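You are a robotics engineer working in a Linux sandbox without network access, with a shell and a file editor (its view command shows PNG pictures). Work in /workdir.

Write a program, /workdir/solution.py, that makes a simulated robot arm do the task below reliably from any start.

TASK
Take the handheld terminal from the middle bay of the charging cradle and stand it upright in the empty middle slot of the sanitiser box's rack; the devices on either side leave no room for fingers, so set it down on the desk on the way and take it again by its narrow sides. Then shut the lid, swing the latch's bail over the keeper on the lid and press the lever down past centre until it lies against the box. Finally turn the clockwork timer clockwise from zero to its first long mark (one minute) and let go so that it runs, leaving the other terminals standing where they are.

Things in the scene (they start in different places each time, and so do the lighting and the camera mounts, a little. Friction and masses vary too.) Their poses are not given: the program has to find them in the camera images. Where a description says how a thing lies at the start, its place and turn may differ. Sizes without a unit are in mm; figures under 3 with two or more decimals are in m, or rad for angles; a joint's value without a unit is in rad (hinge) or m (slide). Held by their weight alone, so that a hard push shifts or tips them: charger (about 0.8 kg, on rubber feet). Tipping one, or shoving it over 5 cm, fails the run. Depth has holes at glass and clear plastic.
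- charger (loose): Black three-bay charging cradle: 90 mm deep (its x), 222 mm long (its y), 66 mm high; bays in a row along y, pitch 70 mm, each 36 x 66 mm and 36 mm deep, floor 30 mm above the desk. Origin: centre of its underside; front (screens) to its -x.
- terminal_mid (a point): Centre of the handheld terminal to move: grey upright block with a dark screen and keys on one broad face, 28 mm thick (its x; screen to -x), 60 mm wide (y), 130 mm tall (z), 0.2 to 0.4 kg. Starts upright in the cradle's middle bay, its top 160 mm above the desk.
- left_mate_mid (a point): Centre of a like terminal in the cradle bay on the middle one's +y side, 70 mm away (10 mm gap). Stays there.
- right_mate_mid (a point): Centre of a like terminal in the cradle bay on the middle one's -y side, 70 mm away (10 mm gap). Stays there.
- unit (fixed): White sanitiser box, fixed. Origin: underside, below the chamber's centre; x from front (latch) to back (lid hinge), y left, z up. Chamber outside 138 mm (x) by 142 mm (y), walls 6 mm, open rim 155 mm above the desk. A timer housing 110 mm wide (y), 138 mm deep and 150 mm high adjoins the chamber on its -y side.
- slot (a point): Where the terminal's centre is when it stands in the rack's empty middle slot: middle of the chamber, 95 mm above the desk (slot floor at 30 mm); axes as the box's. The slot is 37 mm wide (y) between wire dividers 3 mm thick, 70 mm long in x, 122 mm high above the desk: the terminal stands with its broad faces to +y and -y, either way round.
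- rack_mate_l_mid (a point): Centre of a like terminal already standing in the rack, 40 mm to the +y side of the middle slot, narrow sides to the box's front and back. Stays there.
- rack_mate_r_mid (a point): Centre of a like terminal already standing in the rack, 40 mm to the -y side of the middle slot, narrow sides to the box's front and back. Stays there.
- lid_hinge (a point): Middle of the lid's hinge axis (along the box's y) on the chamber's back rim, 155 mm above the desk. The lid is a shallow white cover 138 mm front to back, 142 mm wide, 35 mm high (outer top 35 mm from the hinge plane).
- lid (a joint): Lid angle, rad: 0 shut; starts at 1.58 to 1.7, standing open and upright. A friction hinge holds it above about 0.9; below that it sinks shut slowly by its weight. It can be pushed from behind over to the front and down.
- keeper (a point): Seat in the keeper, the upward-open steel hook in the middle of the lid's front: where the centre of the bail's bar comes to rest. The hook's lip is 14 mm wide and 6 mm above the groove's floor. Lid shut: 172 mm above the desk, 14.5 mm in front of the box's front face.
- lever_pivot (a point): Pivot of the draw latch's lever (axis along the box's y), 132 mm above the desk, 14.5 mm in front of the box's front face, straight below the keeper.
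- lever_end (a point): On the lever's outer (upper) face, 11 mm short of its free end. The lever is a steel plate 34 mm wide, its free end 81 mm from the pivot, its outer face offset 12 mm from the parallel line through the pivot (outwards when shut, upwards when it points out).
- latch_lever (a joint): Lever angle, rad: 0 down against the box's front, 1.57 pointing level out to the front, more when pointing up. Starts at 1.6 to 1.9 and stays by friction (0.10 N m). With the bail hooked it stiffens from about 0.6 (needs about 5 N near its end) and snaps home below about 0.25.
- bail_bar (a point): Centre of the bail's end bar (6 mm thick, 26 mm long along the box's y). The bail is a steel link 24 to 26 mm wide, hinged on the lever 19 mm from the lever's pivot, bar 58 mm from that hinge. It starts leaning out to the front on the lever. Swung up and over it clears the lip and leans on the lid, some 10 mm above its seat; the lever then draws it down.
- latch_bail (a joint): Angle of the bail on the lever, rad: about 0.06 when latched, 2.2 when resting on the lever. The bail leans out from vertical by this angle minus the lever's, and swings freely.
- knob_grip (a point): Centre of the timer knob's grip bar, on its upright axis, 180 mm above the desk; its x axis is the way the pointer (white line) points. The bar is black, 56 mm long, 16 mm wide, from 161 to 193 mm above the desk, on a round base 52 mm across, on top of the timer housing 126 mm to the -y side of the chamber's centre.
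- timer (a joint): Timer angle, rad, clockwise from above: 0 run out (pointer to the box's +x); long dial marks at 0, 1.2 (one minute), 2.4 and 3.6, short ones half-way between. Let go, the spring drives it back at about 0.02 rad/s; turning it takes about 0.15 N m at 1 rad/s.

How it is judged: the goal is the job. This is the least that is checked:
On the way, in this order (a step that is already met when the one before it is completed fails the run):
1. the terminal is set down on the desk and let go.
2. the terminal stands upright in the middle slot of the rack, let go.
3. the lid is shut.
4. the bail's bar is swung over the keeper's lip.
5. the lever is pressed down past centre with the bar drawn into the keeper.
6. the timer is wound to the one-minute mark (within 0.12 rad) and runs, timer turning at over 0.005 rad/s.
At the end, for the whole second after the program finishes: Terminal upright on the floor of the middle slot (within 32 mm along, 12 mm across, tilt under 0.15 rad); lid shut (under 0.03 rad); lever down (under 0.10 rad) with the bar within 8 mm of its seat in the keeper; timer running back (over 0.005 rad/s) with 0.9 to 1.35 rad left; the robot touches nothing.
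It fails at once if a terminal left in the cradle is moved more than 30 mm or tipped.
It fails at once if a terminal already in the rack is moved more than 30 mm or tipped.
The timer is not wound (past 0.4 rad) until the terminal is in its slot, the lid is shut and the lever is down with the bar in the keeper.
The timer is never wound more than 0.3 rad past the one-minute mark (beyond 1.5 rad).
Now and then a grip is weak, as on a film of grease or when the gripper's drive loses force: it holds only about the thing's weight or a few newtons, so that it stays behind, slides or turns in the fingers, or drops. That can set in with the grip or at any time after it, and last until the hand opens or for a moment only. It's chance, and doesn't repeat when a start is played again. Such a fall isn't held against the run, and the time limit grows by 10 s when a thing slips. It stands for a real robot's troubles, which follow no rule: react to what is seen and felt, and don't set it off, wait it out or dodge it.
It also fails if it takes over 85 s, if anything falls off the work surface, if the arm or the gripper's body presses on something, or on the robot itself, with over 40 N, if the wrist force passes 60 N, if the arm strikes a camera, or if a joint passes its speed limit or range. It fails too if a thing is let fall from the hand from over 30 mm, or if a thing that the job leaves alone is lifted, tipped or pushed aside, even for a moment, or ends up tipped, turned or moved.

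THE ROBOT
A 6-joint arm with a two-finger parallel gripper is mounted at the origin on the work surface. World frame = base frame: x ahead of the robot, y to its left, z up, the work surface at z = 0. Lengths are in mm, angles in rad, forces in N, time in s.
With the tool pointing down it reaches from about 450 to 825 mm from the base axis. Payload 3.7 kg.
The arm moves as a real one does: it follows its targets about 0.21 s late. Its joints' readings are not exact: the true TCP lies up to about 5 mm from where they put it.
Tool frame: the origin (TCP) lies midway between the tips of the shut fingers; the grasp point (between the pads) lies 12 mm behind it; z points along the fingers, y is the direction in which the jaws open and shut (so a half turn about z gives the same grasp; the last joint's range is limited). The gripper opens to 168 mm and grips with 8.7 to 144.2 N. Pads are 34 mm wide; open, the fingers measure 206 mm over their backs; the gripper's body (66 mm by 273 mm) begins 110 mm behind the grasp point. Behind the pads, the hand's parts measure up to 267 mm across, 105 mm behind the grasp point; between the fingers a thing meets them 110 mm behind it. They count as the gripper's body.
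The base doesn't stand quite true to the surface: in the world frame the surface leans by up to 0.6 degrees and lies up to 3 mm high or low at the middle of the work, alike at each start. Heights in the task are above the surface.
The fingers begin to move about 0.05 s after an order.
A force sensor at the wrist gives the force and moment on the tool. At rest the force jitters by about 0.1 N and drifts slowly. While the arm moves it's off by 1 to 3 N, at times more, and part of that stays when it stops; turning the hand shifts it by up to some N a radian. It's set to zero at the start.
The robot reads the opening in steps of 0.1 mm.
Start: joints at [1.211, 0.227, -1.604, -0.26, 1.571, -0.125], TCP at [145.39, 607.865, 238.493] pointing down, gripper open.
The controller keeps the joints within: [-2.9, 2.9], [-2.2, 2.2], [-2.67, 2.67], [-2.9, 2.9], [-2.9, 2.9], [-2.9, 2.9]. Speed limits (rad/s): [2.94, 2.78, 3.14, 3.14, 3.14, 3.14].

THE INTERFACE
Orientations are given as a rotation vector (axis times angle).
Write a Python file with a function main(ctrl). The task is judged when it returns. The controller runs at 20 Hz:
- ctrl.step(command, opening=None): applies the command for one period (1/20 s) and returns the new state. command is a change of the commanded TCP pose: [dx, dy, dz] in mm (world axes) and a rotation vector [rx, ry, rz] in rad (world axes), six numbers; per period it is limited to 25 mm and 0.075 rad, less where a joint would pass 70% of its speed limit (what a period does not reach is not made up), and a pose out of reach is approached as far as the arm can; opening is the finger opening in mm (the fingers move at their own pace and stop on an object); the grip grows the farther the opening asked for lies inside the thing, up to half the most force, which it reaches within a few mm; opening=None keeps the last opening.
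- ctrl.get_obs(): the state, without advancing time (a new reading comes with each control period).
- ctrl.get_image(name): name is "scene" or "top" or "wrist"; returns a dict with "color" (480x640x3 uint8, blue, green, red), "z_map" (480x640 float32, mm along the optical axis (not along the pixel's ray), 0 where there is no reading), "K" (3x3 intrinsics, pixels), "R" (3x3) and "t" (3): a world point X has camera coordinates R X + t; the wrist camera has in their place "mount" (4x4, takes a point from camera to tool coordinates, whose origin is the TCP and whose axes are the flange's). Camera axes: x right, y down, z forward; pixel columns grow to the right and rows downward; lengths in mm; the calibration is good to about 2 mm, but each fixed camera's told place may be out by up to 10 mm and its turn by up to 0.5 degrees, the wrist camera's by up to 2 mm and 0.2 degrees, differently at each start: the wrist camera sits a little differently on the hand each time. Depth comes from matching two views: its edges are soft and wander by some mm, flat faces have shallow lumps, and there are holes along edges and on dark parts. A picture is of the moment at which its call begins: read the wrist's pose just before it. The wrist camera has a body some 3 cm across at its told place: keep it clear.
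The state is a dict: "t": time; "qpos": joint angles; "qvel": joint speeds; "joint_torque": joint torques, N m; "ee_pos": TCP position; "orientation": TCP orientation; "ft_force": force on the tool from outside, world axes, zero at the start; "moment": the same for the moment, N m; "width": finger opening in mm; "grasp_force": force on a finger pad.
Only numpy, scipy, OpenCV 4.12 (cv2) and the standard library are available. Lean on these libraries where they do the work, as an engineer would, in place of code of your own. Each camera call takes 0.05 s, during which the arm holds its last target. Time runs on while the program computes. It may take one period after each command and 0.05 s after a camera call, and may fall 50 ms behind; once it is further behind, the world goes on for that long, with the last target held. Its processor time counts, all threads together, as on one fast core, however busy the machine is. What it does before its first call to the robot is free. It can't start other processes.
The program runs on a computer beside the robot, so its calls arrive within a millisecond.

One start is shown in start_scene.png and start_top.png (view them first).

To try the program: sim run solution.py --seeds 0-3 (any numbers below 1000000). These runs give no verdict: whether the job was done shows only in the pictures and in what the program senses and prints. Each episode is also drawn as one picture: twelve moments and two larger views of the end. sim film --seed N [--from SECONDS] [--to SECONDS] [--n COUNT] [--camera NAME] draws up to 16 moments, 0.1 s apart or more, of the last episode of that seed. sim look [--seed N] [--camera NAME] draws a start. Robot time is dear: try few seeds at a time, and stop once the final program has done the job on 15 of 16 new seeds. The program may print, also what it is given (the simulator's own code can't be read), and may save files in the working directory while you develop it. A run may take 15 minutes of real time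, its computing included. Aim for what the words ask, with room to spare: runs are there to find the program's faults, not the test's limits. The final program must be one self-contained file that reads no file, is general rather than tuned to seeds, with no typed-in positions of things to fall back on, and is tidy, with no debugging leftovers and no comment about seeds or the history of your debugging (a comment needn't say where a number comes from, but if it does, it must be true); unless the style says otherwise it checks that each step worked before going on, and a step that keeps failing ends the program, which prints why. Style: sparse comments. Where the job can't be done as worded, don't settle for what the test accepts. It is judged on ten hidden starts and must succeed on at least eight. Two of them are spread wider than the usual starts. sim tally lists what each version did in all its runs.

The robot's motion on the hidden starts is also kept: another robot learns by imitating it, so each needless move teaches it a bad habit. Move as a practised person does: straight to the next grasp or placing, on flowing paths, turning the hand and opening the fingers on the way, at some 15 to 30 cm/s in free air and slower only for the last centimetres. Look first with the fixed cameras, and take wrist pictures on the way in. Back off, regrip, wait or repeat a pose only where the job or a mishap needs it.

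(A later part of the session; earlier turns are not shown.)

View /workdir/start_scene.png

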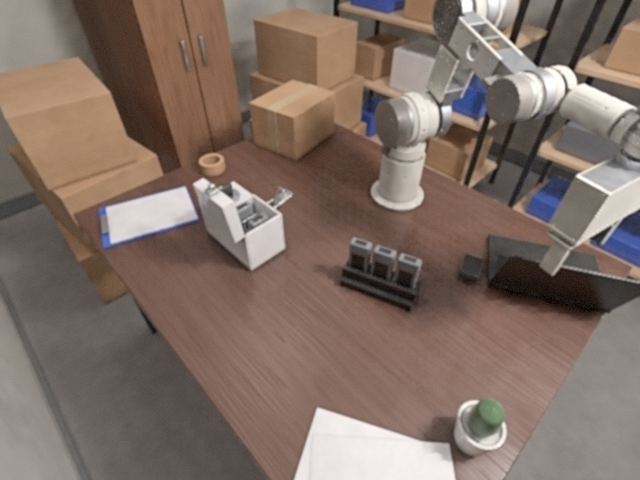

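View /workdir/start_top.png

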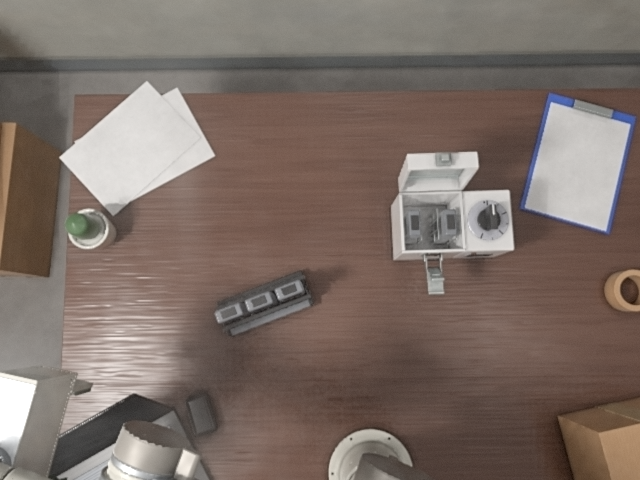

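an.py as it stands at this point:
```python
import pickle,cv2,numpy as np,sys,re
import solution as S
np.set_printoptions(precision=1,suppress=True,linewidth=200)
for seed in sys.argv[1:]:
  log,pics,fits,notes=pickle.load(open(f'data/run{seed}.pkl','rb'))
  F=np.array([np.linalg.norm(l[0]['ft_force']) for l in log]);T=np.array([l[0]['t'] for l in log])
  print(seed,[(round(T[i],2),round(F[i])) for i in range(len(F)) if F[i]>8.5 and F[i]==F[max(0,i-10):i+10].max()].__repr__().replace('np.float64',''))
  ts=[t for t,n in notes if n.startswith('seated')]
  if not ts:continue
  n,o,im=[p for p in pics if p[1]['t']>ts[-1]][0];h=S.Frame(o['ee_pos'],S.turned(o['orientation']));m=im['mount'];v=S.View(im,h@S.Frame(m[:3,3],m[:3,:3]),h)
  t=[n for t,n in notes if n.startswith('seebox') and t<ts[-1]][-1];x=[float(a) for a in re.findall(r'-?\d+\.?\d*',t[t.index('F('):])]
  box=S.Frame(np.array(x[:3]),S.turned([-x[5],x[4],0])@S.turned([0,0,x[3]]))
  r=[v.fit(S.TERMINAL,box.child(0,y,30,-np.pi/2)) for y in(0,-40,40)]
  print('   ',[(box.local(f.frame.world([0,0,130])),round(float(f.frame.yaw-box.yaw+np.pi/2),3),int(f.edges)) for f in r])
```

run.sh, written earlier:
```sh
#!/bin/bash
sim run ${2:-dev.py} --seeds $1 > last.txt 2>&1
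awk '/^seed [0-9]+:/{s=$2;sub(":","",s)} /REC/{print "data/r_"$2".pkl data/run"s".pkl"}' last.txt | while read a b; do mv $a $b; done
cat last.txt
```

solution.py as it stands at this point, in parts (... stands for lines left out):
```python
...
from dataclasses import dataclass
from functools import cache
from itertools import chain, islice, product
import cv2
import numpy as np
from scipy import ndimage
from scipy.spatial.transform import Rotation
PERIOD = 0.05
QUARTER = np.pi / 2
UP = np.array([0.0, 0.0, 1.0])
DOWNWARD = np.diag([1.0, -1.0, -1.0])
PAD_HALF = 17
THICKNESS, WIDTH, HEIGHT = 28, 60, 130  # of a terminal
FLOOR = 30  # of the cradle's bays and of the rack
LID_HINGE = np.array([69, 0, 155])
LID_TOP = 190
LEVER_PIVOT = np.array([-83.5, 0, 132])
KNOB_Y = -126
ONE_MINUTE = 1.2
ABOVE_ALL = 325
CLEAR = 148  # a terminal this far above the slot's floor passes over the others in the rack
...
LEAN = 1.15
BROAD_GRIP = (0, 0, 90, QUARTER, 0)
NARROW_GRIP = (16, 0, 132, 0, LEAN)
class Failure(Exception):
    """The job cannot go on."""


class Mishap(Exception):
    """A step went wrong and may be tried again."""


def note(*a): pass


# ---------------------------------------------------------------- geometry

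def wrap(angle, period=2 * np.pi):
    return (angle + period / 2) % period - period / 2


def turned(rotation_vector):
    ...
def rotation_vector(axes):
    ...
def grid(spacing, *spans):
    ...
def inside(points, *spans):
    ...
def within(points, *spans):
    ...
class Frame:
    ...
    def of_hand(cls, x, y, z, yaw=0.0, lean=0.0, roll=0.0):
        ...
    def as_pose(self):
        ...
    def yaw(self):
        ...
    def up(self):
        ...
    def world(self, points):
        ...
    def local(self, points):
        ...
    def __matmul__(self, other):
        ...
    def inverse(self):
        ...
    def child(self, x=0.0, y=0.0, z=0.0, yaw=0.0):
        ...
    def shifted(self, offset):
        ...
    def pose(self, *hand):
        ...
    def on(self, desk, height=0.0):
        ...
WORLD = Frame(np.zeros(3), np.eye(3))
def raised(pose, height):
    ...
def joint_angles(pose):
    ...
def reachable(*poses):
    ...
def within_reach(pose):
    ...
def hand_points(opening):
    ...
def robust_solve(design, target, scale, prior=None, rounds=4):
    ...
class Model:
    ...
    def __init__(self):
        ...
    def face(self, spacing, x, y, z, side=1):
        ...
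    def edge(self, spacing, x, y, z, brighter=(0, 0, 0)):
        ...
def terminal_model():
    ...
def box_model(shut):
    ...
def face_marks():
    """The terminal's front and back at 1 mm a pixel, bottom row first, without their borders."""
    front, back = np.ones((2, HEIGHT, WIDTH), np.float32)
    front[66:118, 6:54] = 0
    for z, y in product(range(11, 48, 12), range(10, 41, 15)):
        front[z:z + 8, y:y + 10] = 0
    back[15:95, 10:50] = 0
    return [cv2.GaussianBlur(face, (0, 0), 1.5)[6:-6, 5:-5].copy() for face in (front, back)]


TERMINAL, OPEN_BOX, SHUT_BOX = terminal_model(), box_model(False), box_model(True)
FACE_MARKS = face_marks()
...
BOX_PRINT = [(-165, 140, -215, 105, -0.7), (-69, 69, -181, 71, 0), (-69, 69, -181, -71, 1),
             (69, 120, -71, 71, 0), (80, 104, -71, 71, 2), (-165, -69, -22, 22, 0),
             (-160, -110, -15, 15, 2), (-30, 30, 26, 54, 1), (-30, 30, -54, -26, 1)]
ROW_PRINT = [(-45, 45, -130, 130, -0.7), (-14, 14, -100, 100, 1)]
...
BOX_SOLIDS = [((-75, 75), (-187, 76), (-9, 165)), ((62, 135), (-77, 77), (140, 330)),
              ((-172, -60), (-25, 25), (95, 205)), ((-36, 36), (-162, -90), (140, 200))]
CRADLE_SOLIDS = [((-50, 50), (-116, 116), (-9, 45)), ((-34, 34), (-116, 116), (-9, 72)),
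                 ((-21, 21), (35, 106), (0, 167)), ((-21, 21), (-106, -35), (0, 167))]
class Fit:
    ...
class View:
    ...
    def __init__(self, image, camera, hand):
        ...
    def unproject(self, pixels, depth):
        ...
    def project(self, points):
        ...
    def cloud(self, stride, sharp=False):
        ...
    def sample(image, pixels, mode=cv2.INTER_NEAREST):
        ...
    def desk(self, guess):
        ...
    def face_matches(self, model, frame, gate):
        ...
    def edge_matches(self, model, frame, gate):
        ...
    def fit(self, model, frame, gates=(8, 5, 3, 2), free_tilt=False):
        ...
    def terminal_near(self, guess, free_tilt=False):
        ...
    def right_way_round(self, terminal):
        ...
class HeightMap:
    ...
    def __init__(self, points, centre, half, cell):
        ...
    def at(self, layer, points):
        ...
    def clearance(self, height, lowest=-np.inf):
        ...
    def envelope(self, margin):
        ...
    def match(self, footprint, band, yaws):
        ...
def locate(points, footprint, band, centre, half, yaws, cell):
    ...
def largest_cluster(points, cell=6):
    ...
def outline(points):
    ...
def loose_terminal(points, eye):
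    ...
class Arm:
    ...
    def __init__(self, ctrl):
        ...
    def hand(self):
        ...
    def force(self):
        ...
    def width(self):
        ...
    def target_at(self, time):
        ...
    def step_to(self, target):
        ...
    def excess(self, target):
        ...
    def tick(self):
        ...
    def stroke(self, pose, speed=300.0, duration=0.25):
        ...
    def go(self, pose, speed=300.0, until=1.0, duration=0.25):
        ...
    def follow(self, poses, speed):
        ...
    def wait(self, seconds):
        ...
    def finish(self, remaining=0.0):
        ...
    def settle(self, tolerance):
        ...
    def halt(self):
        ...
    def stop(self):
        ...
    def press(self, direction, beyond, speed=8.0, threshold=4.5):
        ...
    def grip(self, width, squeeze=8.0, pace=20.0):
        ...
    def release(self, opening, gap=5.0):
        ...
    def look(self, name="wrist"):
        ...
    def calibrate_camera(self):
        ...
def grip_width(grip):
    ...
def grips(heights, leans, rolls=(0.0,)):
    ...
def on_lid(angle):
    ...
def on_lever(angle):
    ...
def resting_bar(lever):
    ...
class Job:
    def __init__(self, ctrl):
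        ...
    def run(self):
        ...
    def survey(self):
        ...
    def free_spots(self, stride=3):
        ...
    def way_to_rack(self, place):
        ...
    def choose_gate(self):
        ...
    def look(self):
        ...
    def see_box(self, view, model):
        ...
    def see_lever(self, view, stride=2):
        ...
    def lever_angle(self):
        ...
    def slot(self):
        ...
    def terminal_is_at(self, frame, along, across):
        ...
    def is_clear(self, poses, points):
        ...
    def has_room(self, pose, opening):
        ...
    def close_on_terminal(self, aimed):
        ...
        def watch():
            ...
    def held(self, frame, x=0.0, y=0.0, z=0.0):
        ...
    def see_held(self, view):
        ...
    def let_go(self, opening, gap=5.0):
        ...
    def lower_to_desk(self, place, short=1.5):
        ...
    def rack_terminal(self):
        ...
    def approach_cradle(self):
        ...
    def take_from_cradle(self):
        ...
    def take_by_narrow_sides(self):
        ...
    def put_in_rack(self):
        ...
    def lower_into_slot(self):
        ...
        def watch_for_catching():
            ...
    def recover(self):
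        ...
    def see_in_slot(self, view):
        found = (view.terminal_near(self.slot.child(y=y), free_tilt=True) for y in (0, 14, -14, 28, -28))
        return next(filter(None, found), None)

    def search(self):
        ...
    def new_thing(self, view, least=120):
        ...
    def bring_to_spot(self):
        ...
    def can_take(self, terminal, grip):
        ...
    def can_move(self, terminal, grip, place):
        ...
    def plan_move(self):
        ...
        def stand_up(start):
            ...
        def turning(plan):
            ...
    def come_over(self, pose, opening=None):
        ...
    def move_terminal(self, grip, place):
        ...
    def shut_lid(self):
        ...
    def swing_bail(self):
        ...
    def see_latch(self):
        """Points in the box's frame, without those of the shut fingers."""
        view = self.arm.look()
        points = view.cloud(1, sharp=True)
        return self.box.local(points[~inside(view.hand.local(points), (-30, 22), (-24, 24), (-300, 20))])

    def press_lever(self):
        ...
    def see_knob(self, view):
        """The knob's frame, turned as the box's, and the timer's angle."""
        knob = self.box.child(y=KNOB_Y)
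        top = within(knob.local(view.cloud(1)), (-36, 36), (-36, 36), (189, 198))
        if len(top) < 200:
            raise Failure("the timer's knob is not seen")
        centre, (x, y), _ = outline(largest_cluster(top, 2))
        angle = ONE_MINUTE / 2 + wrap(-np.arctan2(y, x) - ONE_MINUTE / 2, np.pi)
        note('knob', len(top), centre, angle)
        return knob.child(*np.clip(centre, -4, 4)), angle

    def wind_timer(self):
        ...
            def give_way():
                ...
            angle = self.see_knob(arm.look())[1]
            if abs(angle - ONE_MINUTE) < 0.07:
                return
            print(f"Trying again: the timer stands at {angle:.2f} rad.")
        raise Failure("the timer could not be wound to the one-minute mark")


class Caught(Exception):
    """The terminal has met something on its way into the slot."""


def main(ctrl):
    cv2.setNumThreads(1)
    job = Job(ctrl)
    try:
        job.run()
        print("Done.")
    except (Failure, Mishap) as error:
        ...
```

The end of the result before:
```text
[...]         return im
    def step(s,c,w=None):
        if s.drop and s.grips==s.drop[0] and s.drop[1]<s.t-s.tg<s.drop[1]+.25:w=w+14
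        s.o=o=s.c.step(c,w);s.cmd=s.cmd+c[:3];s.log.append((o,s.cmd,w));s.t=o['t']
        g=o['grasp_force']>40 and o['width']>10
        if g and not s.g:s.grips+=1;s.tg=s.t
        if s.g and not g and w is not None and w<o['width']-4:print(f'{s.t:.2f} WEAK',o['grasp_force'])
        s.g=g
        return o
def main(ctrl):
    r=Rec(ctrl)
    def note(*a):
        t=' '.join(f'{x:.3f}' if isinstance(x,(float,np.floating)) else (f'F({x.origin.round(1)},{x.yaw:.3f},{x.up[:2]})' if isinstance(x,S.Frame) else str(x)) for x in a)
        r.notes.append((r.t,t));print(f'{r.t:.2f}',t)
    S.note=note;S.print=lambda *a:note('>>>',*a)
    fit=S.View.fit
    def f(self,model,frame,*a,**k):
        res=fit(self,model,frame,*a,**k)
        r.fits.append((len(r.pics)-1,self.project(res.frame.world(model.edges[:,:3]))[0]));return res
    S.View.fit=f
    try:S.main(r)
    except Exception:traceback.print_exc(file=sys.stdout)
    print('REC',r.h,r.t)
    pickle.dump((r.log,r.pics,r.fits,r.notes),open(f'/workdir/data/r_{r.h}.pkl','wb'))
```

```bash
cd /workdir && ./run.sh 16,19,11 | grep -v ' term \|seebox\|lever '; python3 an.py 16 19 11 2>&1 | tail -30
```

```text
seed 16: ran (30.13 s, 0.28 s of it while the program computed)
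  peaks (forces smoothed over 0.04 s; joint_speed as a share of its limit): {'wrist_N': 16.52, 'joint_speed': 0.56}
  printed:
    0.00 survey F([ 574.5 -154.3    0. ],-0.060,[0. 0.]) F([582. 162.   0.],0.800,[0. 0.]) F([690. 250.   0.],-1.031,[0. 0.])
    4.78 hold [ 0.417 -0.055  0.962] 27.740 72.086
    8.68 down [ 0.034  0.858 -0.046]
    11.78 hold [-0.009  0.08   0.669] 59.276 72.098
    16.33 seated [0.156 0.492 0.324]
    16.83 outline [-1.911  0.811] [ 1.145 54.21 ] [24.135 -0.51 ]
    20.23 lid 189.805
    21.83 bar 0 1131
    23.43 home 4.879
    24.23 latched 0 0
    24.98 knob 1801 [0.354 0.612] -0.005
    28.78 knob 1460 [ 0.468 -0.608] 1.232
    28.78 >>> Done.
    REC d7eeb6 28.7833
seed 19: ran (28.97 s, 0.33 s of it while the program computed)
  peaks (forces smoothed over 0.04 s; joint_speed as a share of its limit): {'wrist_N': 19.07, 'joint_speed': 0.57}
  printed:
    0.00 survey F([591.3 -89.3   0. ],-0.167,[0. 0.]) F([578. 322.   0.],0.550,[0. 0.]) F([456. 268.   0.],-0.838,[0. 0.])
    4.33 hold [0.408 0.152 0.959] 27.740 72.028
    7.62 down [0.049 0.79  0.273]
    10.88 hold [0.024 0.041 0.508] 59.276 72.100
    15.18 seated [0.24  0.745 0.847]
    15.68 outline [-0.159  0.479] [ 1.098 55.983] [25.131 -0.493]
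    19.12 lid 189.955
    20.68 bar 0 989
    22.27 home 5.067
    23.07 latched 0 0
    23.82 knob 1845 [-0.676  2.296] 0.018
    27.62 knob 1488 [-1.426  2.129] 1.215
    27.62 >>> Done.
    REC 8e299e 27.625
seed 11: ran (28.1 s, 0.25 s of it while the program computed)
  peaks (forces smoothed over 0.04 s; joint_speed as a share of its limit): {'wrist_N': 18.49, 'joint_speed': 0.56}
  printed:
    0.00 survey F([ 563.4 -141.     0. ],-0.224,[0. 0.]) F([566. 312.   0.],-0.142,[0. 0.]) F([708.  88.   0.],-1.194,[0. 0.])
    4.20 hold [0.217 0.35  0.921] 27.740 71.873
    7.15 down [-0.007  1.004  0.588]
    10.30 hold [ 0.114 -0.094  0.28 ] 59.276 72.004
    14.15 seated [0.031 0.715 1.788]
    18.05 lid 189.990
    19.75 bar 0 957
    21.35 home 5.820
    22.15 latched 0 0
    22.90 knob 1835 [-0.836  1.926] -0.006
    26.70 knob 1551 [-1.204  1.931] 1.230
    26.70 >>> Done.
    REC 69834c 26.7
seed 11 drawn, picture: /workdir/pics/film_43_11.png
seed 16 drawn, picture: /workdir/pics/film_43_16.png
seed 19 drawn, picture: /workdir/pics/film_43_19.png
3 run
16 [((26.98), 18), ((28.08), 9)]
    [(array([  0.9,   1.3, 161. ]), 0.003, 23), (array([ -2.1, -40. , 161. ]), 0.013, 38), (array([  4.1,  32.7, 161.2]), 0.019, 22)]
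19 [((7.68), 11), ((25.78), 20), ((26.72), 10)]
    [(array([  1.8,  -0.6, 160.7]), -0.012, 26), (array([  5.4, -40.2, 161. ]), 0.014, 38), (array([ -0.7,  34.1, 160.4]), -0.336, 15)]
11 [((7.2), 9), ((24.95), 20)]
    [(array([  0.2,  -0.4, 160.3]), 0.009, 38), (array([ -3.2, -42.3, 160.5]), 0.009, 38), (array([  0.6,  37.2, 160.2]), 0.018, 21)]
```

```bash
cd /workdir && cp solution.py sol_notes.py && python3 - <<'E'
import re
s=open('solution.py').read()
s=s.replace('def note(*a): pass\n\n\n','')
s=re.sub(r'^ *note\(.*\n','',s,flags=re.M)
c='''class Caught(Exception):
    """The terminal has met something on its way into the slot."""


'''
s=s.replace(c,'')
s=s.replace('# ---------------------------------------------------------------- geometry',c+'# ---------------------------------------------------------------- geometry')
s=s.replace('''    """The terminal's front and back at 1 mm a pixel, bottom row first, without their borders."""''','''    """Pictures of the terminal's front and back, 1 mm a pixel, bottom row first, borders cut off."""''')
s=s.replace('''        """Points in the box's frame, without those of the shut fingers."""''','''        """A wrist picture's points in the box's frame, without those of the shut fingers."""''')
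open('solution.py','w').write(s)
E
grep -n 'note' solution.py; python3 -m pyflakes solution.py 2>&1|head; awk 'length>104{print FILENAME": "FNR": "length}' solution.py; grep -n '#' solution.py; python3 - <<'E'
import ast,collections
s=open('/workdir/solution.py').read();t=ast.parse(s)
names=collections.Counter()
for n in ast.walk(t):
    if isinstance(n,ast.Name) and isinstance(n.ctx,ast.Load):names[n.id]+=1
    if isinstance(n,ast.Attribute) and isinstance(n.ctx,ast.Load):names[n.attr]+=1
for n in ast.walk(t):
    if isinstance(n,(ast.FunctionDef,ast.ClassDef)) and not names[n.name]:print('unused def',n.name)
    if isinstance(n,ast.Name) and isinstance(n.ctx,ast.Store) and not names[n.id] and n.id!='_':print('unused',n.id,n.lineno)
    if isinstance(n,ast.Attribute) and isinstance(n.ctx,ast.Store) and not names[n.attr]:print('unused attr',n.attr,n.lineno)
    if isinstance(n,ast.alias) and not names[n.asname or n.name]:print('unused import',n.name)
    if isinstance(n,ast.FunctionDef):
        loc={m.id for m in ast.walk(n) if isinstance(m,ast.Name) and isinstance(m.ctx,ast.Load)}
        for m in ast.walk(n):
            if isinstance(m,ast.Name) and isinstance(m.ctx,ast.Store) and m.id not in loc and m.id!='_':print('local',n.name,m.id)
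        for a in n.args.args:
            if a.arg not in loc and a.arg!='self':print('arg',n.name,a.arg)
E
```

View /workdir/pics/film_43_19.png

```text
solution.py: 1066: 105
solution.py: 1276: 105
21:THICKNESS, WIDTH, HEIGHT = 28, 60, 130  # of a terminal
22:FLOOR = 30  # of the cradle's bays and of the rack
29:CLEAR = 148  # a terminal this far above the slot's floor passes over the others in the rack
31:# Grips as (x, y, z, yaw, lean) in the terminal's frame. An upright hand would come down on the
32:# open lid, so the narrow sides are taken leaning far enough for the hand's body to pass beside the
33:# lid, and high enough for the pads to stay above the next terminal in the rack.
51:# ---------------------------------------------------------------- geometry
203:# ---------------------------------------------------------------- object models
209:        self.faces = np.empty((0, 6))  # point, outward normal
210:        self.edges = np.empty((0, 9))  # point, direction, direction of the brighter side or zero
228:        model.edge(2.5, 8.5 * s, (-14, 14), HEIGHT, (s, 0, 0))  # the dark window in its top
241:        model.edge(4, 68.3 * s, (-174, -78), 150)  # the timer housing's edges are rounded
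271:# Footprints seen from above, painted in order: (x0, x1, y0, y1, weight).
277:# The space that the box and the cradle with its other terminals take up, with a margin.
284:# ---------------------------------------------------------------- vision
289:    faces: int  # how many model points agree with the picture
390:        # Glare can wash out the window; the top's outline in depth then stands in for it.
510:# ---------------------------------------------------------------- motion
519:        self.strokes = []  # (start time, duration, change of pose)
523:        self.watch = None  # called after every period; may raise Mishap
694:# ---------------------------------------------------------------- the job
731:        self.terminal = None  # where it stands or lies, or did until it was picked up
732:        self.hold = None  # the hand's frame in the terminal's, while it is held
743:    # ---- finding things
851:    # ---- holding the terminal
906:    # ---- from the cradle to the rack
944:        shift = (self.terminal.origin - guess.origin) * [1, 1, 0]  # the top camera's error
1032:            arm.go(self.held(slot, z=93), 150)  # slow as it enters the dividers
1045:    # ---- after a mishap
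1213:    # ---- lid, latch and timer
1311:        angle = 0.0 if angle < 0.07 else angle  # run out, it rests on its stop
unused def main
unused def __matmul__
unused def __init__
unused def __init__
unused def __init__
unused def __init__
unused def __init__
```

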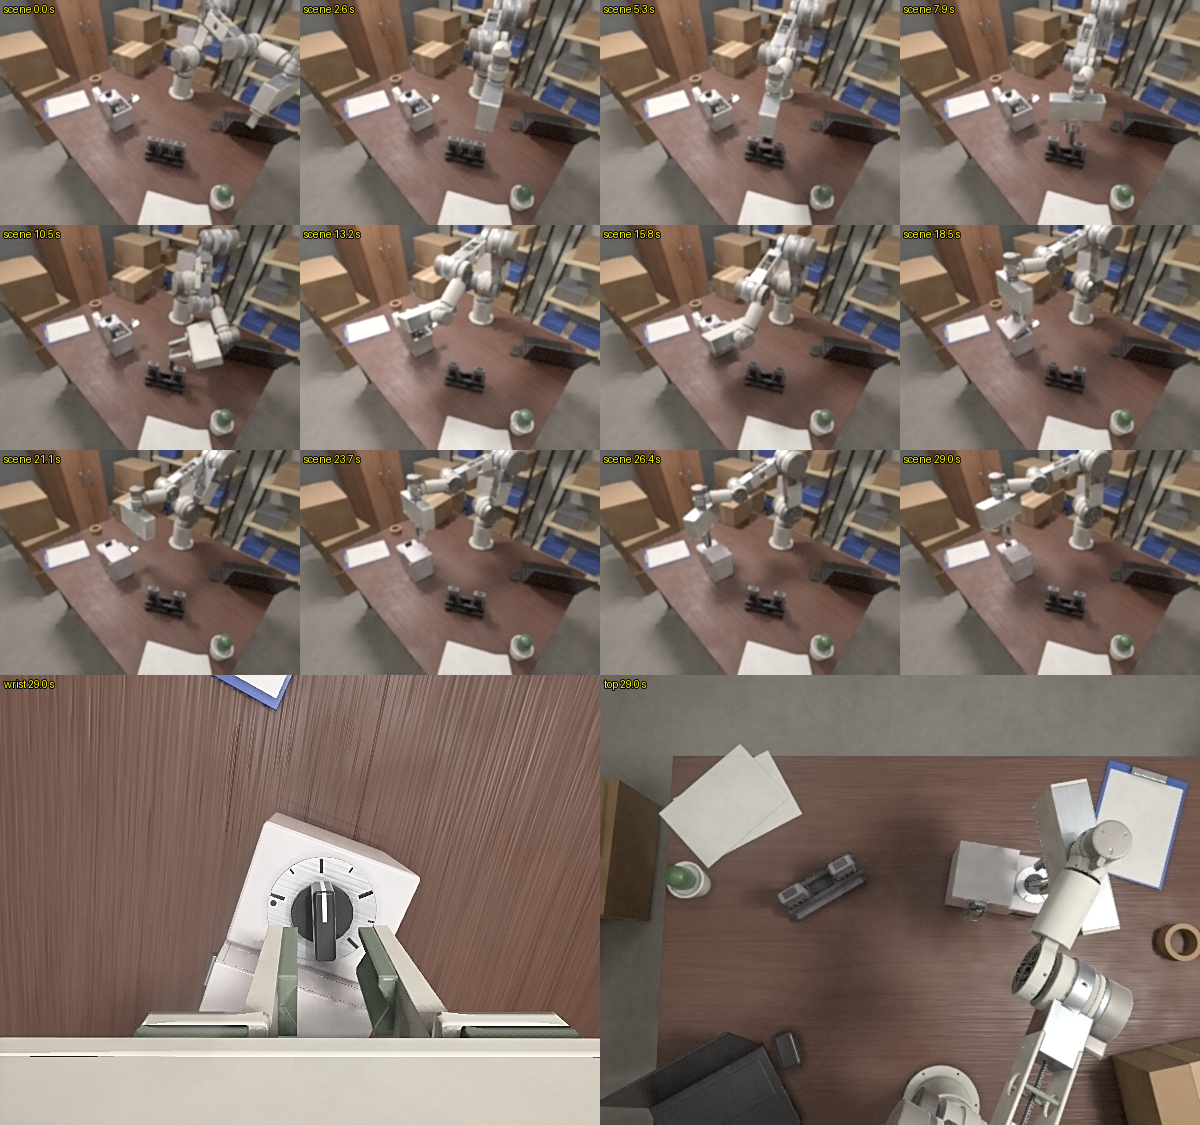

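```bash
cd /workdir && python3 - <<'E'
s=open('solution.py').read()
a='''        found = (view.terminal_near(self.slot.child(y=y), free_tilt=True) for y in (0, 14, -14, 28, -28))
        return next(filter(None, found), None)'''
b='''        guesses = (self.slot.child(y=y) for y in (0, 14, -14, 28, -28))
        return next(filter(None, (view.terminal_near(g, free_tilt=True) for g in guesses)), None)'''
assert a in s;s=s.replace(a,b)
a='''        return self.box.local(points[~inside(view.hand.local(points), (-30, 22), (-24, 24), (-300, 20))])'''
b='''        fingers = inside(view.hand.local(points), (-30, 22), (-24, 24), (-300, 20))
        return self.box.local(points[~fingers])'''
assert a in s;s=s.replace(a,b)
open('solution.py','w').write(s)
E
cat > after.py <<'E'
import sys,types,numpy as np,cv2
S=types.ModuleType('S');sys.modules['S']=S
exec(compile(open('/workdir/solution.py').read(),'solution.py','exec'),S.__dict__)
def main(ctrl):
    cv2.setNumThreads(1)
    j=S.Job(ctrl);j.run();a=j.arm
    for i in range(4):
        print(round(a.obs['t'],2),'timer',round(j.see_knob(a.look())[1],3),a.force.round(1));a.wait(1.5)
    a.opening=120
    a.go(j.box.pose(-60,0,260));a.go(j.box.pose(-170,0,230,0,0.5));a.go(j.box.pose(-150,0,130,0,0.7));a.wait(.4)
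    im=ctrl.get_image('wrist');v=a.look()
    cv2.imwrite('/workdir/a.png',cv2.resize(im['color'],None,fx=2,fy=2))
    p=j.box.local(v.cloud(1,sharp=True))
    for z in range(50,195,6):
        q=S.within(p,(-130,-66),(-11,11),(z,z+6))
        if len(q):print(z,len(q),np.percentile(q[:,0],[5,50]).round(1))
E
sim run after.py --seeds 20
```

```text
seed 20: stopped at 35.92 s: the program stopped with an error, or used up its computing time (35.92 s, 0.07 s of it while the program computed)
  peaks (forces smoothed over 0.04 s; joint_speed as a share of its limit): {'wrist_N': 13.11, 'joint_speed': 0.57}
  printed:
    Traceback (most recent call last):
      File "/workdir/after.py", line 10, in main
        a.go(j.box.pose(-60,0,260));a.go(j.box.pose(-170,0,230,0,0.5));a.go(j.box.pose(-150,0,130,0,0.7));a.wait(.4)
                                    ~~~~^^^^^^^^^^^^^^^^^^^^^^^^^^^^^^
      File "solution.py", line 586, in go
        self.wait(until * self.stroke(pose, speed, duration))
        ~~~~~~~~~^^^^^^^^^^^^^^^^^^^^^^^^^^^^^^^^^^^^^^^^^^^^
      File "solution.py", line 599, in wait
        self.tick()
        ~~~~~~~~~^^
      File "solution.py", line 560, in tick
        self.clock += max(advance / self.excess(self.target_at(self.clock + advance)), PERIOD / 5)
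                                                ~~~~~~~~~~~~~~^^^^^^^^^^^^^^^^^^^^^^
      File "solution.py", line 543, in target_at
        return within_reach(target)
      File "solution.py", line 179, in within_reach
        raise Failure("a pose that the job needs is out of reach")
    S.Failure: a pose that the job needs is out of reach
    The terminal moved 2 mm and turned 0.00 rad in the fingers.
    27.97 timer 1.224 [ 1.8 -1.2  2.1]
    29.52 timer 1.147 [ 1.  -1.2  0.1]
    31.02 timer 1.121 [ 1.  -1.3 -0.1]
    32.52 timer 1.136 [ 0.8 -1.2 -0.2]
seed 20 drawn, picture: /workdir/pics/film_44_20.png
1 run
```

```bash
cd /workdir && ls data/run*.pkl; cat replay.py | head -30; cat > kn.py <<'E'
import sys,pickle,glob,re,numpy as np,cv2
import solution as S
for f in sorted(glob.glob('data/run*.pkl'),key=lambda s:int(re.findall(r'\d+',s)[0])):
    log,pics,fits,notes=pickle.load(open(f,'rb'))
    if not any('Done' in t for _,t in notes):continue
    sb=[t for _,t in notes if t.startswith('seebox')][-1]
    m=re.search(r'F\(\[(.*?)\],([-\d.]+),\[(.*?)\]',sb)
    if not m:continue
    o=np.array(m[1].split(),float);yaw=float(m[2]);u=np.array(m[3].split(),float)
    box=S.Frame(o,S.turned([-u[1],u[0],0])@S.turned([0,0,yaw]))
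    out=[]
    for n,ob,im in pics[-2:]:
        hand=S.Frame(ob['ee_pos'],S.turned(ob['orientation']));M=im['mount']
        v=S.View(im,hand@S.Frame(M[:3,3],M[:3,:3]),hand)
        knob=box.child(y=S.KNOB_Y)
        top=S.within(knob.local(v.cloud(1)),(-36,36),(-36,36),(189,198))
        if len(top)<200:out+=[np.nan]*3;continue
        c=S.largest_cluster(top,2)
        ce,(x,y),_=S.outline(c);a=.6+S.wrap(-np.arctan2(y,x)-.6,np.pi)
        x,y=np.linalg.eigh(np.cov(c[:,:2].T))[1][:,1];b=.6+S.wrap(-np.arctan2(y,x)-.6,np.pi)
        M_=S.Model()
        for s in(1,-1):M_.edge(2,(-22,22),8*s,193)
        M_.face(3,(-22,22),(-4,4),193)
        fit=v.fit(M_,knob.child(*ce,0,-a),(4,3,2))
        out+=[a,b,S.wrap(knob.yaw-fit.frame.yaw),fit.edges]
    print(f,np.round(out,3),round(S.wrap(box.yaw-hand.yaw),3))
E
python3 kn.py
```

```text
data/run0.pkl
data/run1.pkl
data/run10.pkl
data/run11.pkl
data/run12.pkl
data/run13.pkl
data/run14.pkl
data/run15.pkl
data/run16.pkl
data/run17.pkl
data/run18.pkl
data/run19.pkl
data/run2.pkl
data/run3.pkl
data/run4.pkl
data/run5.pkl
data/run6.pkl
data/run7.pkl
data/run8.pkl
data/run9.pkl
import pickle,numpy as np,solution as S
np.set_printoptions(precision=2,suppress=True,linewidth=200)
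class End(Exception):pass
class R:
    def __init__(s,seed):s.log,s.pics,_,_=pickle.load(open(f'data/run{seed}.pkl','rb'));s.i=s.k=0
    def get_obs(s):return s.pics[min(s.k,len(s.pics)-1)][1]
    def get_image(s,n):
        if s.k>=len(s.pics):raise End
        s.k+=1;return s.pics[s.k-1][2]
    def step(s,c,w=None):
        if s.i>=len(s.log):raise End
        s.i+=1;return s.log[s.i-1][0]
def job(seed):
    j=S.Job(R(seed))
    try:j.run()
    except (S.Failure,End) as e:print(repr(e))
    return j
data/run2.pkl [2.900e-02 1.200e-02 9.000e-03 4.300e+01 1.194e+00 1.215e+00 1.208e+00
 4.200e+01] 1.22
data/run3.pkl [-1.800e-02  3.000e-03 -1.000e-02  4.600e+01  1.184e+00  1.196e+00
  1.174e+00  3.900e+01] 1.219
data/run4.pkl [-1.700e-02 -1.400e-02  6.100e-02  3.700e+01  1.208e+00  1.211e+00
  1.149e+00  3.900e+01] 1.22
data/run5.pkl [ 2.200e-02  6.000e-03 -1.500e-02  4.500e+01  1.194e+00  1.191e+00
  1.206e+00  3.900e+01] 1.22
data/run6.pkl [ 7.000e-03 -3.000e-03  7.700e-02  3.400e+01  1.205e+00  1.194e+00
  1.214e+00  4.300e+01] 1.22
data/run7.pkl [ 6.000e-03 -2.000e-03  5.000e-02  4.500e+01  1.159e+00  1.177e+00
  1.195e+00  4.500e+01] 1.22
data/run8.pkl [4.100e-02 1.000e-03 6.700e-02 3.200e+01 1.198e+00 1.173e+00 1.184e+00
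 4.800e+01] 1.22
data/run9.pkl [-6.000e-03  7.000e-03 -1.200e-02  4.100e+01  1.200e+00  1.181e+00
  1.205e+00  4.800e+01] 1.22
data/run10.pkl [4.000e-03 1.200e-02 5.400e-02 3.700e+01 1.212e+00 1.200e+00 1.194e+00
 4.200e+01] 1.22
data/run11.pkl [9.000e-03 1.200e-02 4.900e-02 4.200e+01 1.217e+00 1.212e+00 1.217e+00
 4.800e+01] 1.22
data/run12.pkl [2.000e-02 1.800e-02 7.500e-02 3.500e+01 1.207e+00 1.208e+00 1.208e+00
 4.700e+01] 1.22
data/run13.pkl [-1.700e-02 -7.000e-03  5.500e-02  4.000e+01  1.172e+00  1.167e+00
  1.196e+00  3.800e+01] 1.219
data/run14.pkl [ 1.600e-02 -2.000e-03 -7.000e-03  4.800e+01  1.227e+00  1.214e+00
  1.215e+00  4.800e+01] 1.22
data/run15.pkl [ 1.200e-02 -5.000e-03 -3.500e-02  4.500e+01  1.179e+00  1.185e+00
  1.200e+00  4.800e+01] 1.22
data/run16.pkl [-5.000e-03 -1.400e-02  9.100e-02  3.200e+01  1.232e+00  1.215e+00
  1.190e+00  4.000e+01] 1.22
data/run17.pkl [7.000e-03 9.000e-03 3.100e-02 4.300e+01 1.209e+00 1.194e+00 1.202e+00
 4.800e+01] 1.22
data/run18.pkl [ 1.900e-02  3.000e-03 -9.300e-02  3.900e+01  1.205e+00  1.194e+00
  1.203e+00  4.000e+01] 1.22
data/run19.pkl [ 1.800e-02 -5.000e-03  7.800e-02  4.100e+01  1.225e+00  1.199e+00
  1.165e+00  4.800e+01] 1.22
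```

```bash
cd /workdir && python3 - <<'E'
for f in ('solution.py','sol_notes.py'):
    s=open(f).read()
    a='''        centre, (x, y), _ = outline(largest_cluster(top, 2))
'''
    b='''        top = largest_cluster(top, 2)
        centre = outline(top)[0]
        x, y = np.linalg.eigh(np.cov(top[:, :2].T))[1][:, -1]
'''
    assert a in s;open(f,'w').write(s.replace(a,b))
E
md5sum solution.py; sim run solution.py --seeds 100-103
```

```text
627e42741f14359f41875299ee46607a  solution.py
seed 100: ran (31.04 s, 0.24 s of it while the program computed)
  peaks (forces smoothed over 0.04 s; joint_speed as a share of its limit): {'wrist_N': 20.05, 'joint_speed': 0.57}
  printed:
    The terminal moved 3 mm and turned 0.00 rad in the fingers.
    Done.
seed 101: ran (28.47 s, 0.12 s of it while the program computed)
  peaks (forces smoothed over 0.04 s; joint_speed as a share of its limit): {'wrist_N': 13.5, 'joint_speed': 0.57}
  printed:
    Done.
seed 102: ran (28.27 s, 0.12 s of it while the program computed)
  peaks (forces smoothed over 0.04 s; joint_speed as a share of its limit): {'wrist_N': 17.78, 'joint_speed': 0.57}
  printed:
    Done.
seed 103: ran (29.31 s, 0.86 s of it while the program computed)
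  peaks (forces smoothed over 0.04 s; joint_speed as a share of its limit): {'wrist_N': 13.48, 'joint_speed': 0.49}
  printed:
    Done.
seed 100 drawn, picture: /workdir/pics/film_48_100.png
seed 101 drawn, picture: /workdir/pics/film_48_101.png
seed 102 drawn, picture: /workdir/pics/film_48_102.png
seed 103 drawn, picture: /workdir/pics/film_48_103.png
4 run
```

```bash
cd /workdir && sim run solution.py --seeds 104-107
```

View /workdir/pics/film_48_103.png

```text
seed 104: ran (28.18 s, 0.08 s of it while the program computed)
  peaks (forces smoothed over 0.04 s; joint_speed as a share of its limit): {'wrist_N': 19.25, 'joint_speed': 0.57}
  printed:
    Done.
seed 105: ran (29.59 s, 0.09 s of it while the program computed)
  peaks (forces smoothed over 0.04 s; joint_speed as a share of its limit): {'wrist_N': 16.05, 'joint_speed': 0.57}
  printed:
    Done.
seed 106: ran (30.42 s, 0.07 s of it while the program computed)
  peaks (forces smoothed over 0.04 s; joint_speed as a share of its limit): {'wrist_N': 12.15, 'joint_speed': 0.57}
  printed:
    Trying again: the grip is weak.
    Done.
seed 107: ran (1.78 s, 0.33 s of it while the program computed)
  peaks (forces smoothed over 0.04 s; joint_speed as a share of its limit): {'wrist_N': 0.05, 'joint_speed': 0.0}
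  printed:
    Stopped: there is no free place on the desk to set the terminal down.
seed 104 drawn, picture: /workdir/pics/film_52_104.png
seed 105 drawn, picture: /workdir/pics/film_52_105.png
seed 106 drawn, picture: /workdir/pics/film_52_106.png
seed 107 drawn, picture: /workdir/pics/film_52_107.png
4 run
```

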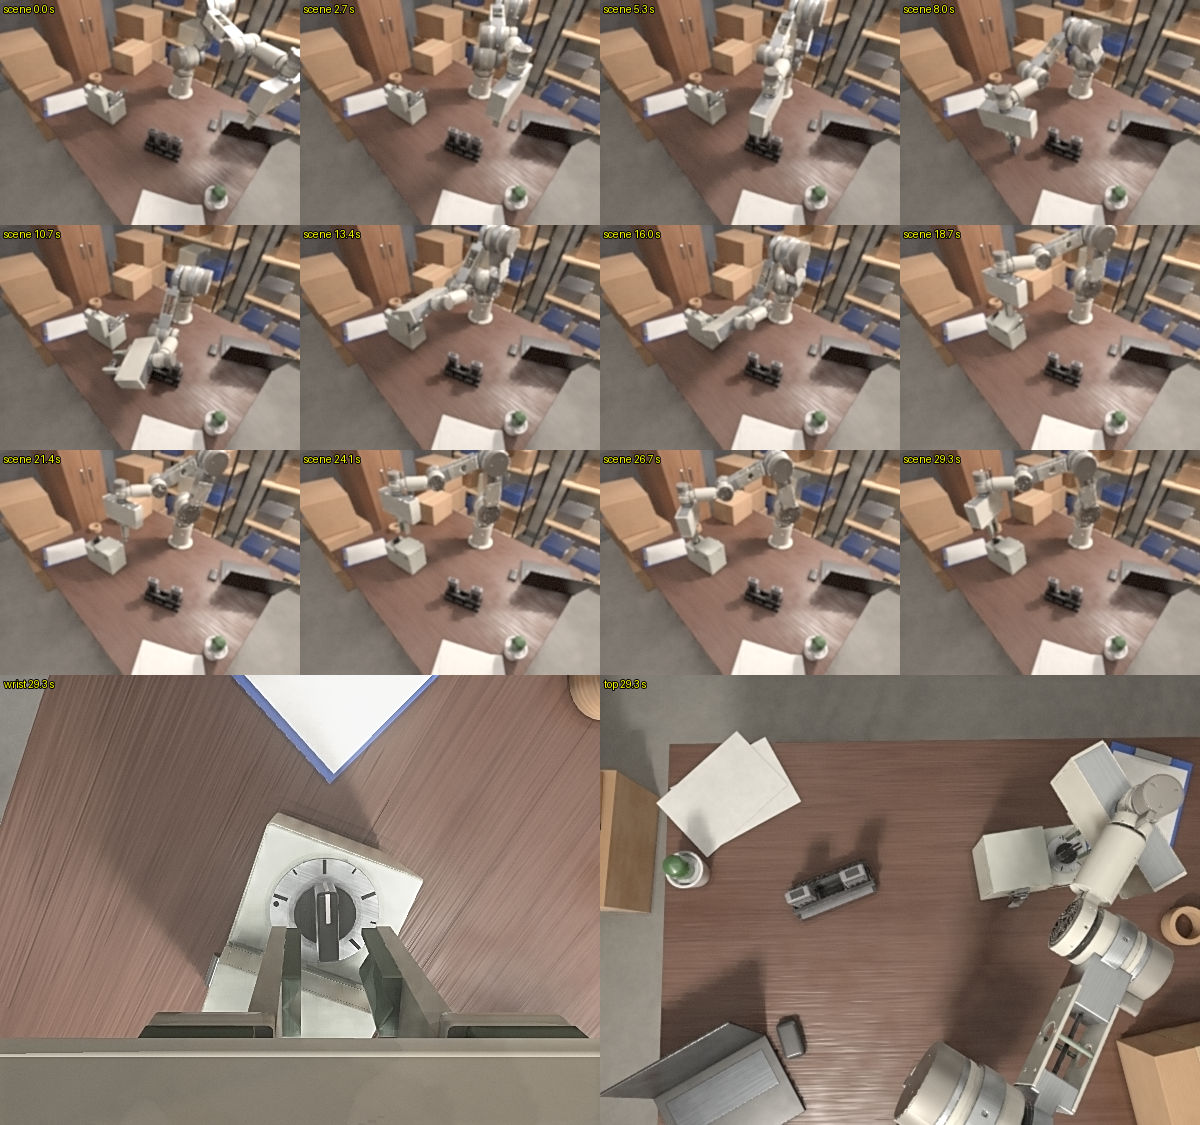

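```bash
cd /workdir && cp solution.py sol_clean.py && sed -i "s#/workdir/solution.py#/workdir/sol_notes.py#" dev.py && ./run.sh 107; cat d7.py
```

View /workdir/pics/film_52_107.png

```text
seed 107: ran (1.84 s, 0.39 s of it while the program computed)
  peaks (forces smoothed over 0.04 s; joint_speed as a share of its limit): {'wrist_N': 0.05, 'joint_speed': 0.0}
  printed:
    0.00 lever 51 1.709
    0.54 >>> Stopped: there is no free place on the desk to set the terminal down.
    REC 9cd281 0.5417
seed 107 drawn, picture: /workdir/pics/film_53_107.png
1 run
from replay import *
import time
j=S.Job(R(14));j.survey();g=j.ground;H=g.height.copy();idx=np.indices(H.shape).reshape(2,-1).T;P=np.c_[g.corner+idx*g.cell,np.zeros(len(idx))]
m=S.inside(j.box.local(P),(-200,190),(-260,110),(-1,1))|S.inside(j.cradle.local(P),(-90,100),(-150,180),(-1,1));H.ravel()[m]=0
rng=np.random.default_rng(1);bad=0;Q=[];L=[];low=[]
for k in range(150):
    while 1:
        box=S.WORLD.child(rng.uniform(545,630),rng.uniform(-200,-55),0,rng.uniform(-.35,.3));cr=S.WORLD.child(rng.uniform(380,670),rng.uniform(130,440),0,rng.uniform(-.45,1.0))
        if np.hypot(*cr.origin[:2])>450 and np.linalg.norm(cr.origin-box.origin)>290:break
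    h=H.copy().ravel()
    for f,parts in((box,[(-71,71,-183,73,158),(69,120,-73,73,300),(-163,-69,-19,19,175)]),(cr,[(-47,47,-113,113,50),(-16,16,-102,102,163)])):
        l=f.local(P)
        for x0,x1,y0,y1,z in parts:h[S.inside(l[:,:2],(x0,x1),(y0,y1))]=z
    g.height=h.reshape(H.shape);j.box,j.cradle=box,cr;j.gate=j.choose_gate()
    s=next(j.free_spots(),None)
    if not s:bad+=1;print('none',box.origin[:2],round(box.yaw,2),cr.origin[:2],round(cr.yaw,2),[S.joint_angles(w) for w in j.way_to_rack(j.slot)][2]);continue
    L.append(np.linalg.norm(s.origin-cr.origin)+np.linalg.norm(s.origin-box.origin)-np.linalg.norm(cr.origin-box.origin))
    poses=[cr.pose(0,0,120,S.QUARTER),j.slot.pose(*S.NARROW_GRIP),j.slot.child(z=148).pose(*S.NARROW_GRIP),box.pose(162,50,315,0,.2),box.pose(*S.on_lever(1.3)),box.pose(0,-126,171,-1.22)]
    Q.append([q if q is not None else [np.nan]*6 for q in map(S.joint_angles,poses)])
    p=poses[1];q=S.joint_angles(p);F=S.Frame.of_hand(*p);w=F.world([0,0,-313.4]);pit=q[1]-q[2]+q[3];al=S.turned([0,0,q[0]])@[np.sin(pit),0,np.cos(pit)];ay=S.turned([0,0,q[0]])[:,1]
    pts=np.vstack([w-al*d-[0,0,40] for d in range(0,230,20)]+[w-al*230-ay*d-[0,0,62] for d in range(-30,140,20)]);low.append((pts[:,2]-np.maximum(g.at(g.envelope(30),pts)-30,0)).min())
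Q=np.array(Q,float);print(bad,np.percentile(L,[50,90,100]),np.isnan(Q).sum(0)[:,0],'link clearance',np.sort(low)[:6]);print(np.nanmin(Q,0));print(np.nanmax(Q,0))
```

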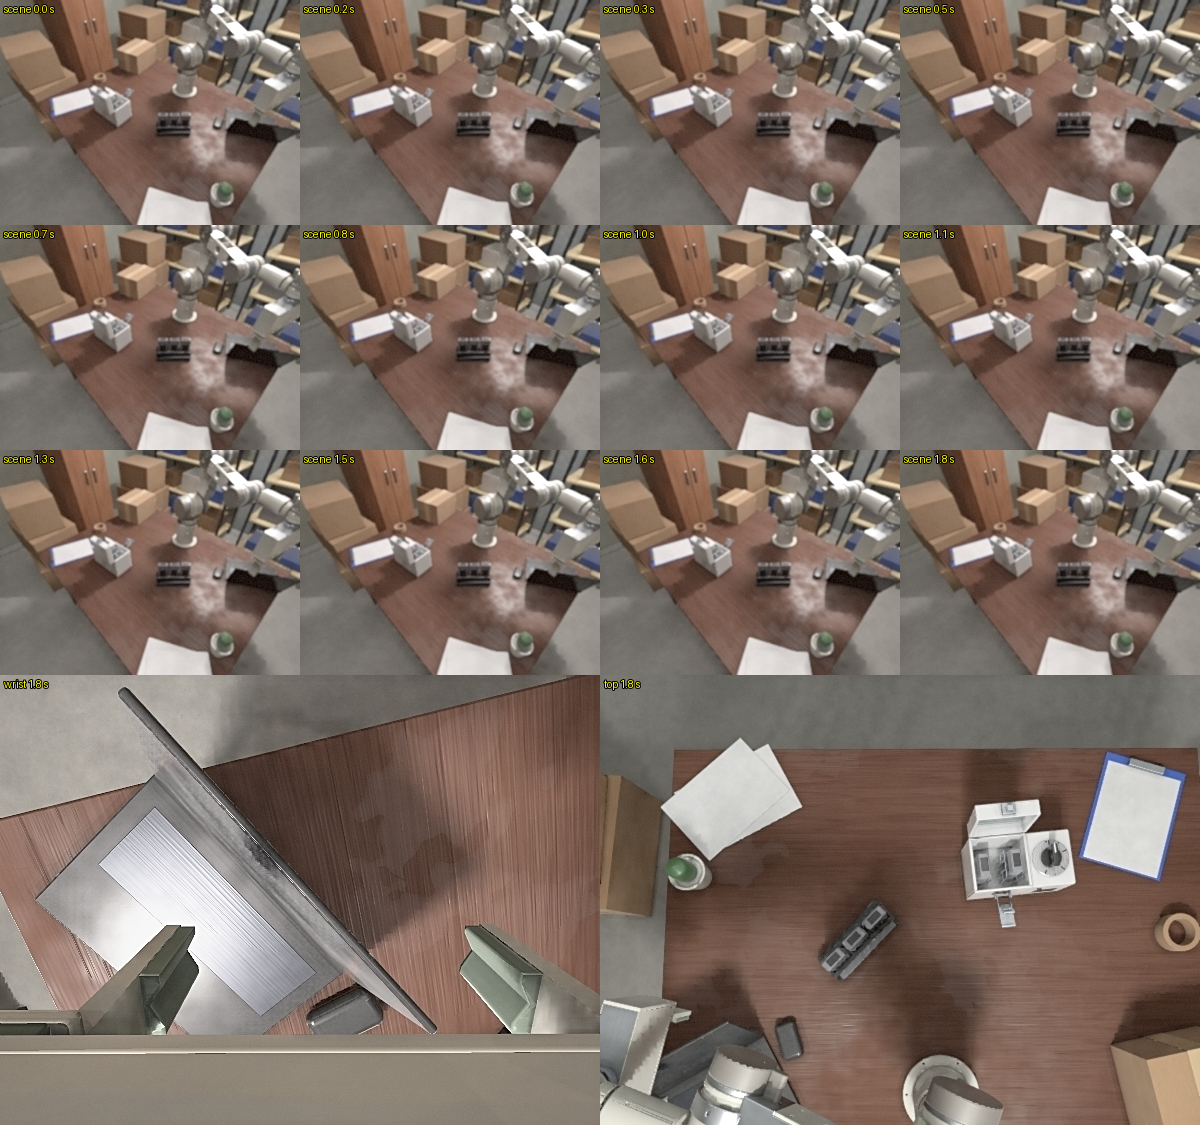

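```bash
cd /workdir && cat > d8.py <<'E'
from replay import *
import cv2,collections
j=S.Job(R(107))
try:j.survey()
except S.Failure as e:print(e)
ground,box,cradle=j.ground,j.box,j.cradle;print(box.origin,box.yaw,cradle.origin,cradle.yaw,j.gate.origin)
stride=3
bare = np.abs(ground.height[::stride, ::stride]) < 12
spots = ground.corner + np.argwhere(bare) * stride * ground.cell
spots = np.c_[spots, np.zeros(len(spots))]
exits = cradle.world(np.sign(cradle.local(spots)[:, :1]) * [70, 0, 0])
f=[ground.at(ground.clearance(12, -20), spots) > 85,box.local(spots)[:, 1] > 130,ground.at(ground.clearance(215), spots) > 180,ground.at(ground.clearance(90), np.linspace(exits, spots, 12)).min(0) > 45]
print([x.sum() for x in f],np.all(f,0).sum())
print(ground.at(ground.clearance(90),cradle.world([[70,0,0],[-70,0,0]])))
im=cv2.cvtColor(np.clip(ground.height+50,0,255).astype(np.uint8),cv2.COLOR_GRAY2BGR);im=cv2.resize(im,None,fx=5,fy=5,interpolation=0)
for k,s in enumerate(spots):
    p=((s[:2]-ground.corner)/ground.cell*5).astype(int)[::-1]
    if f[0][k] and f[1][k] and f[2][k]:cv2.circle(im,tuple(map(int,p)),3,(0,255,0) if f[3][k] else (0,0,255),-1)
cv2.imwrite('a.png',im[::-1,::-1])
print([S.joint_angles(w) for w in j.way_to_rack(j.slot)])
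env=ground.envelope(16);hand=S.Frame.of_hand(*S.NARROW_GRIP).world(S.hand_points(100));C=collections.Counter()
for i in np.flatnonzero(np.all(f,0)):
  for turn in np.linspace(-.9,.9,7):
    spot=S.WORLD.child(*spots[i],box.yaw-S.QUARTER+turn);P=spot.world(hand)
    C[bool(np.all(P[:,2]>ground.at(env,P))),S.reachable(spot.pose(*S.BROAD_GRIP),*j.way_to_rack(spot))]+=1
print(C)
E
python3 d8.py
```

View /workdir/a.png

```text
there is no free place on the desk to set the terminal down
[ 585.52 -153.72    0.  ] 0.0881182471755882 [402. 208.   0.] 0.8 [-130.    0.  148.]
[np.int64(1255), np.int64(1546), np.int64(2234), np.int64(776)] 169
[42.   51.56]
[array([ 0.07,  0.65, -2.06, -1.19,  0.42,  1.52]), array([ 0.07,  0.2 , -1.96, -0.64,  0.42,  1.52]), array([ 0.29,  0.24, -1.66,  0.1 ,  0.46,  2.03])]
Counter({(False, False): 702, (True, False): 477, (False, True): 4})
```

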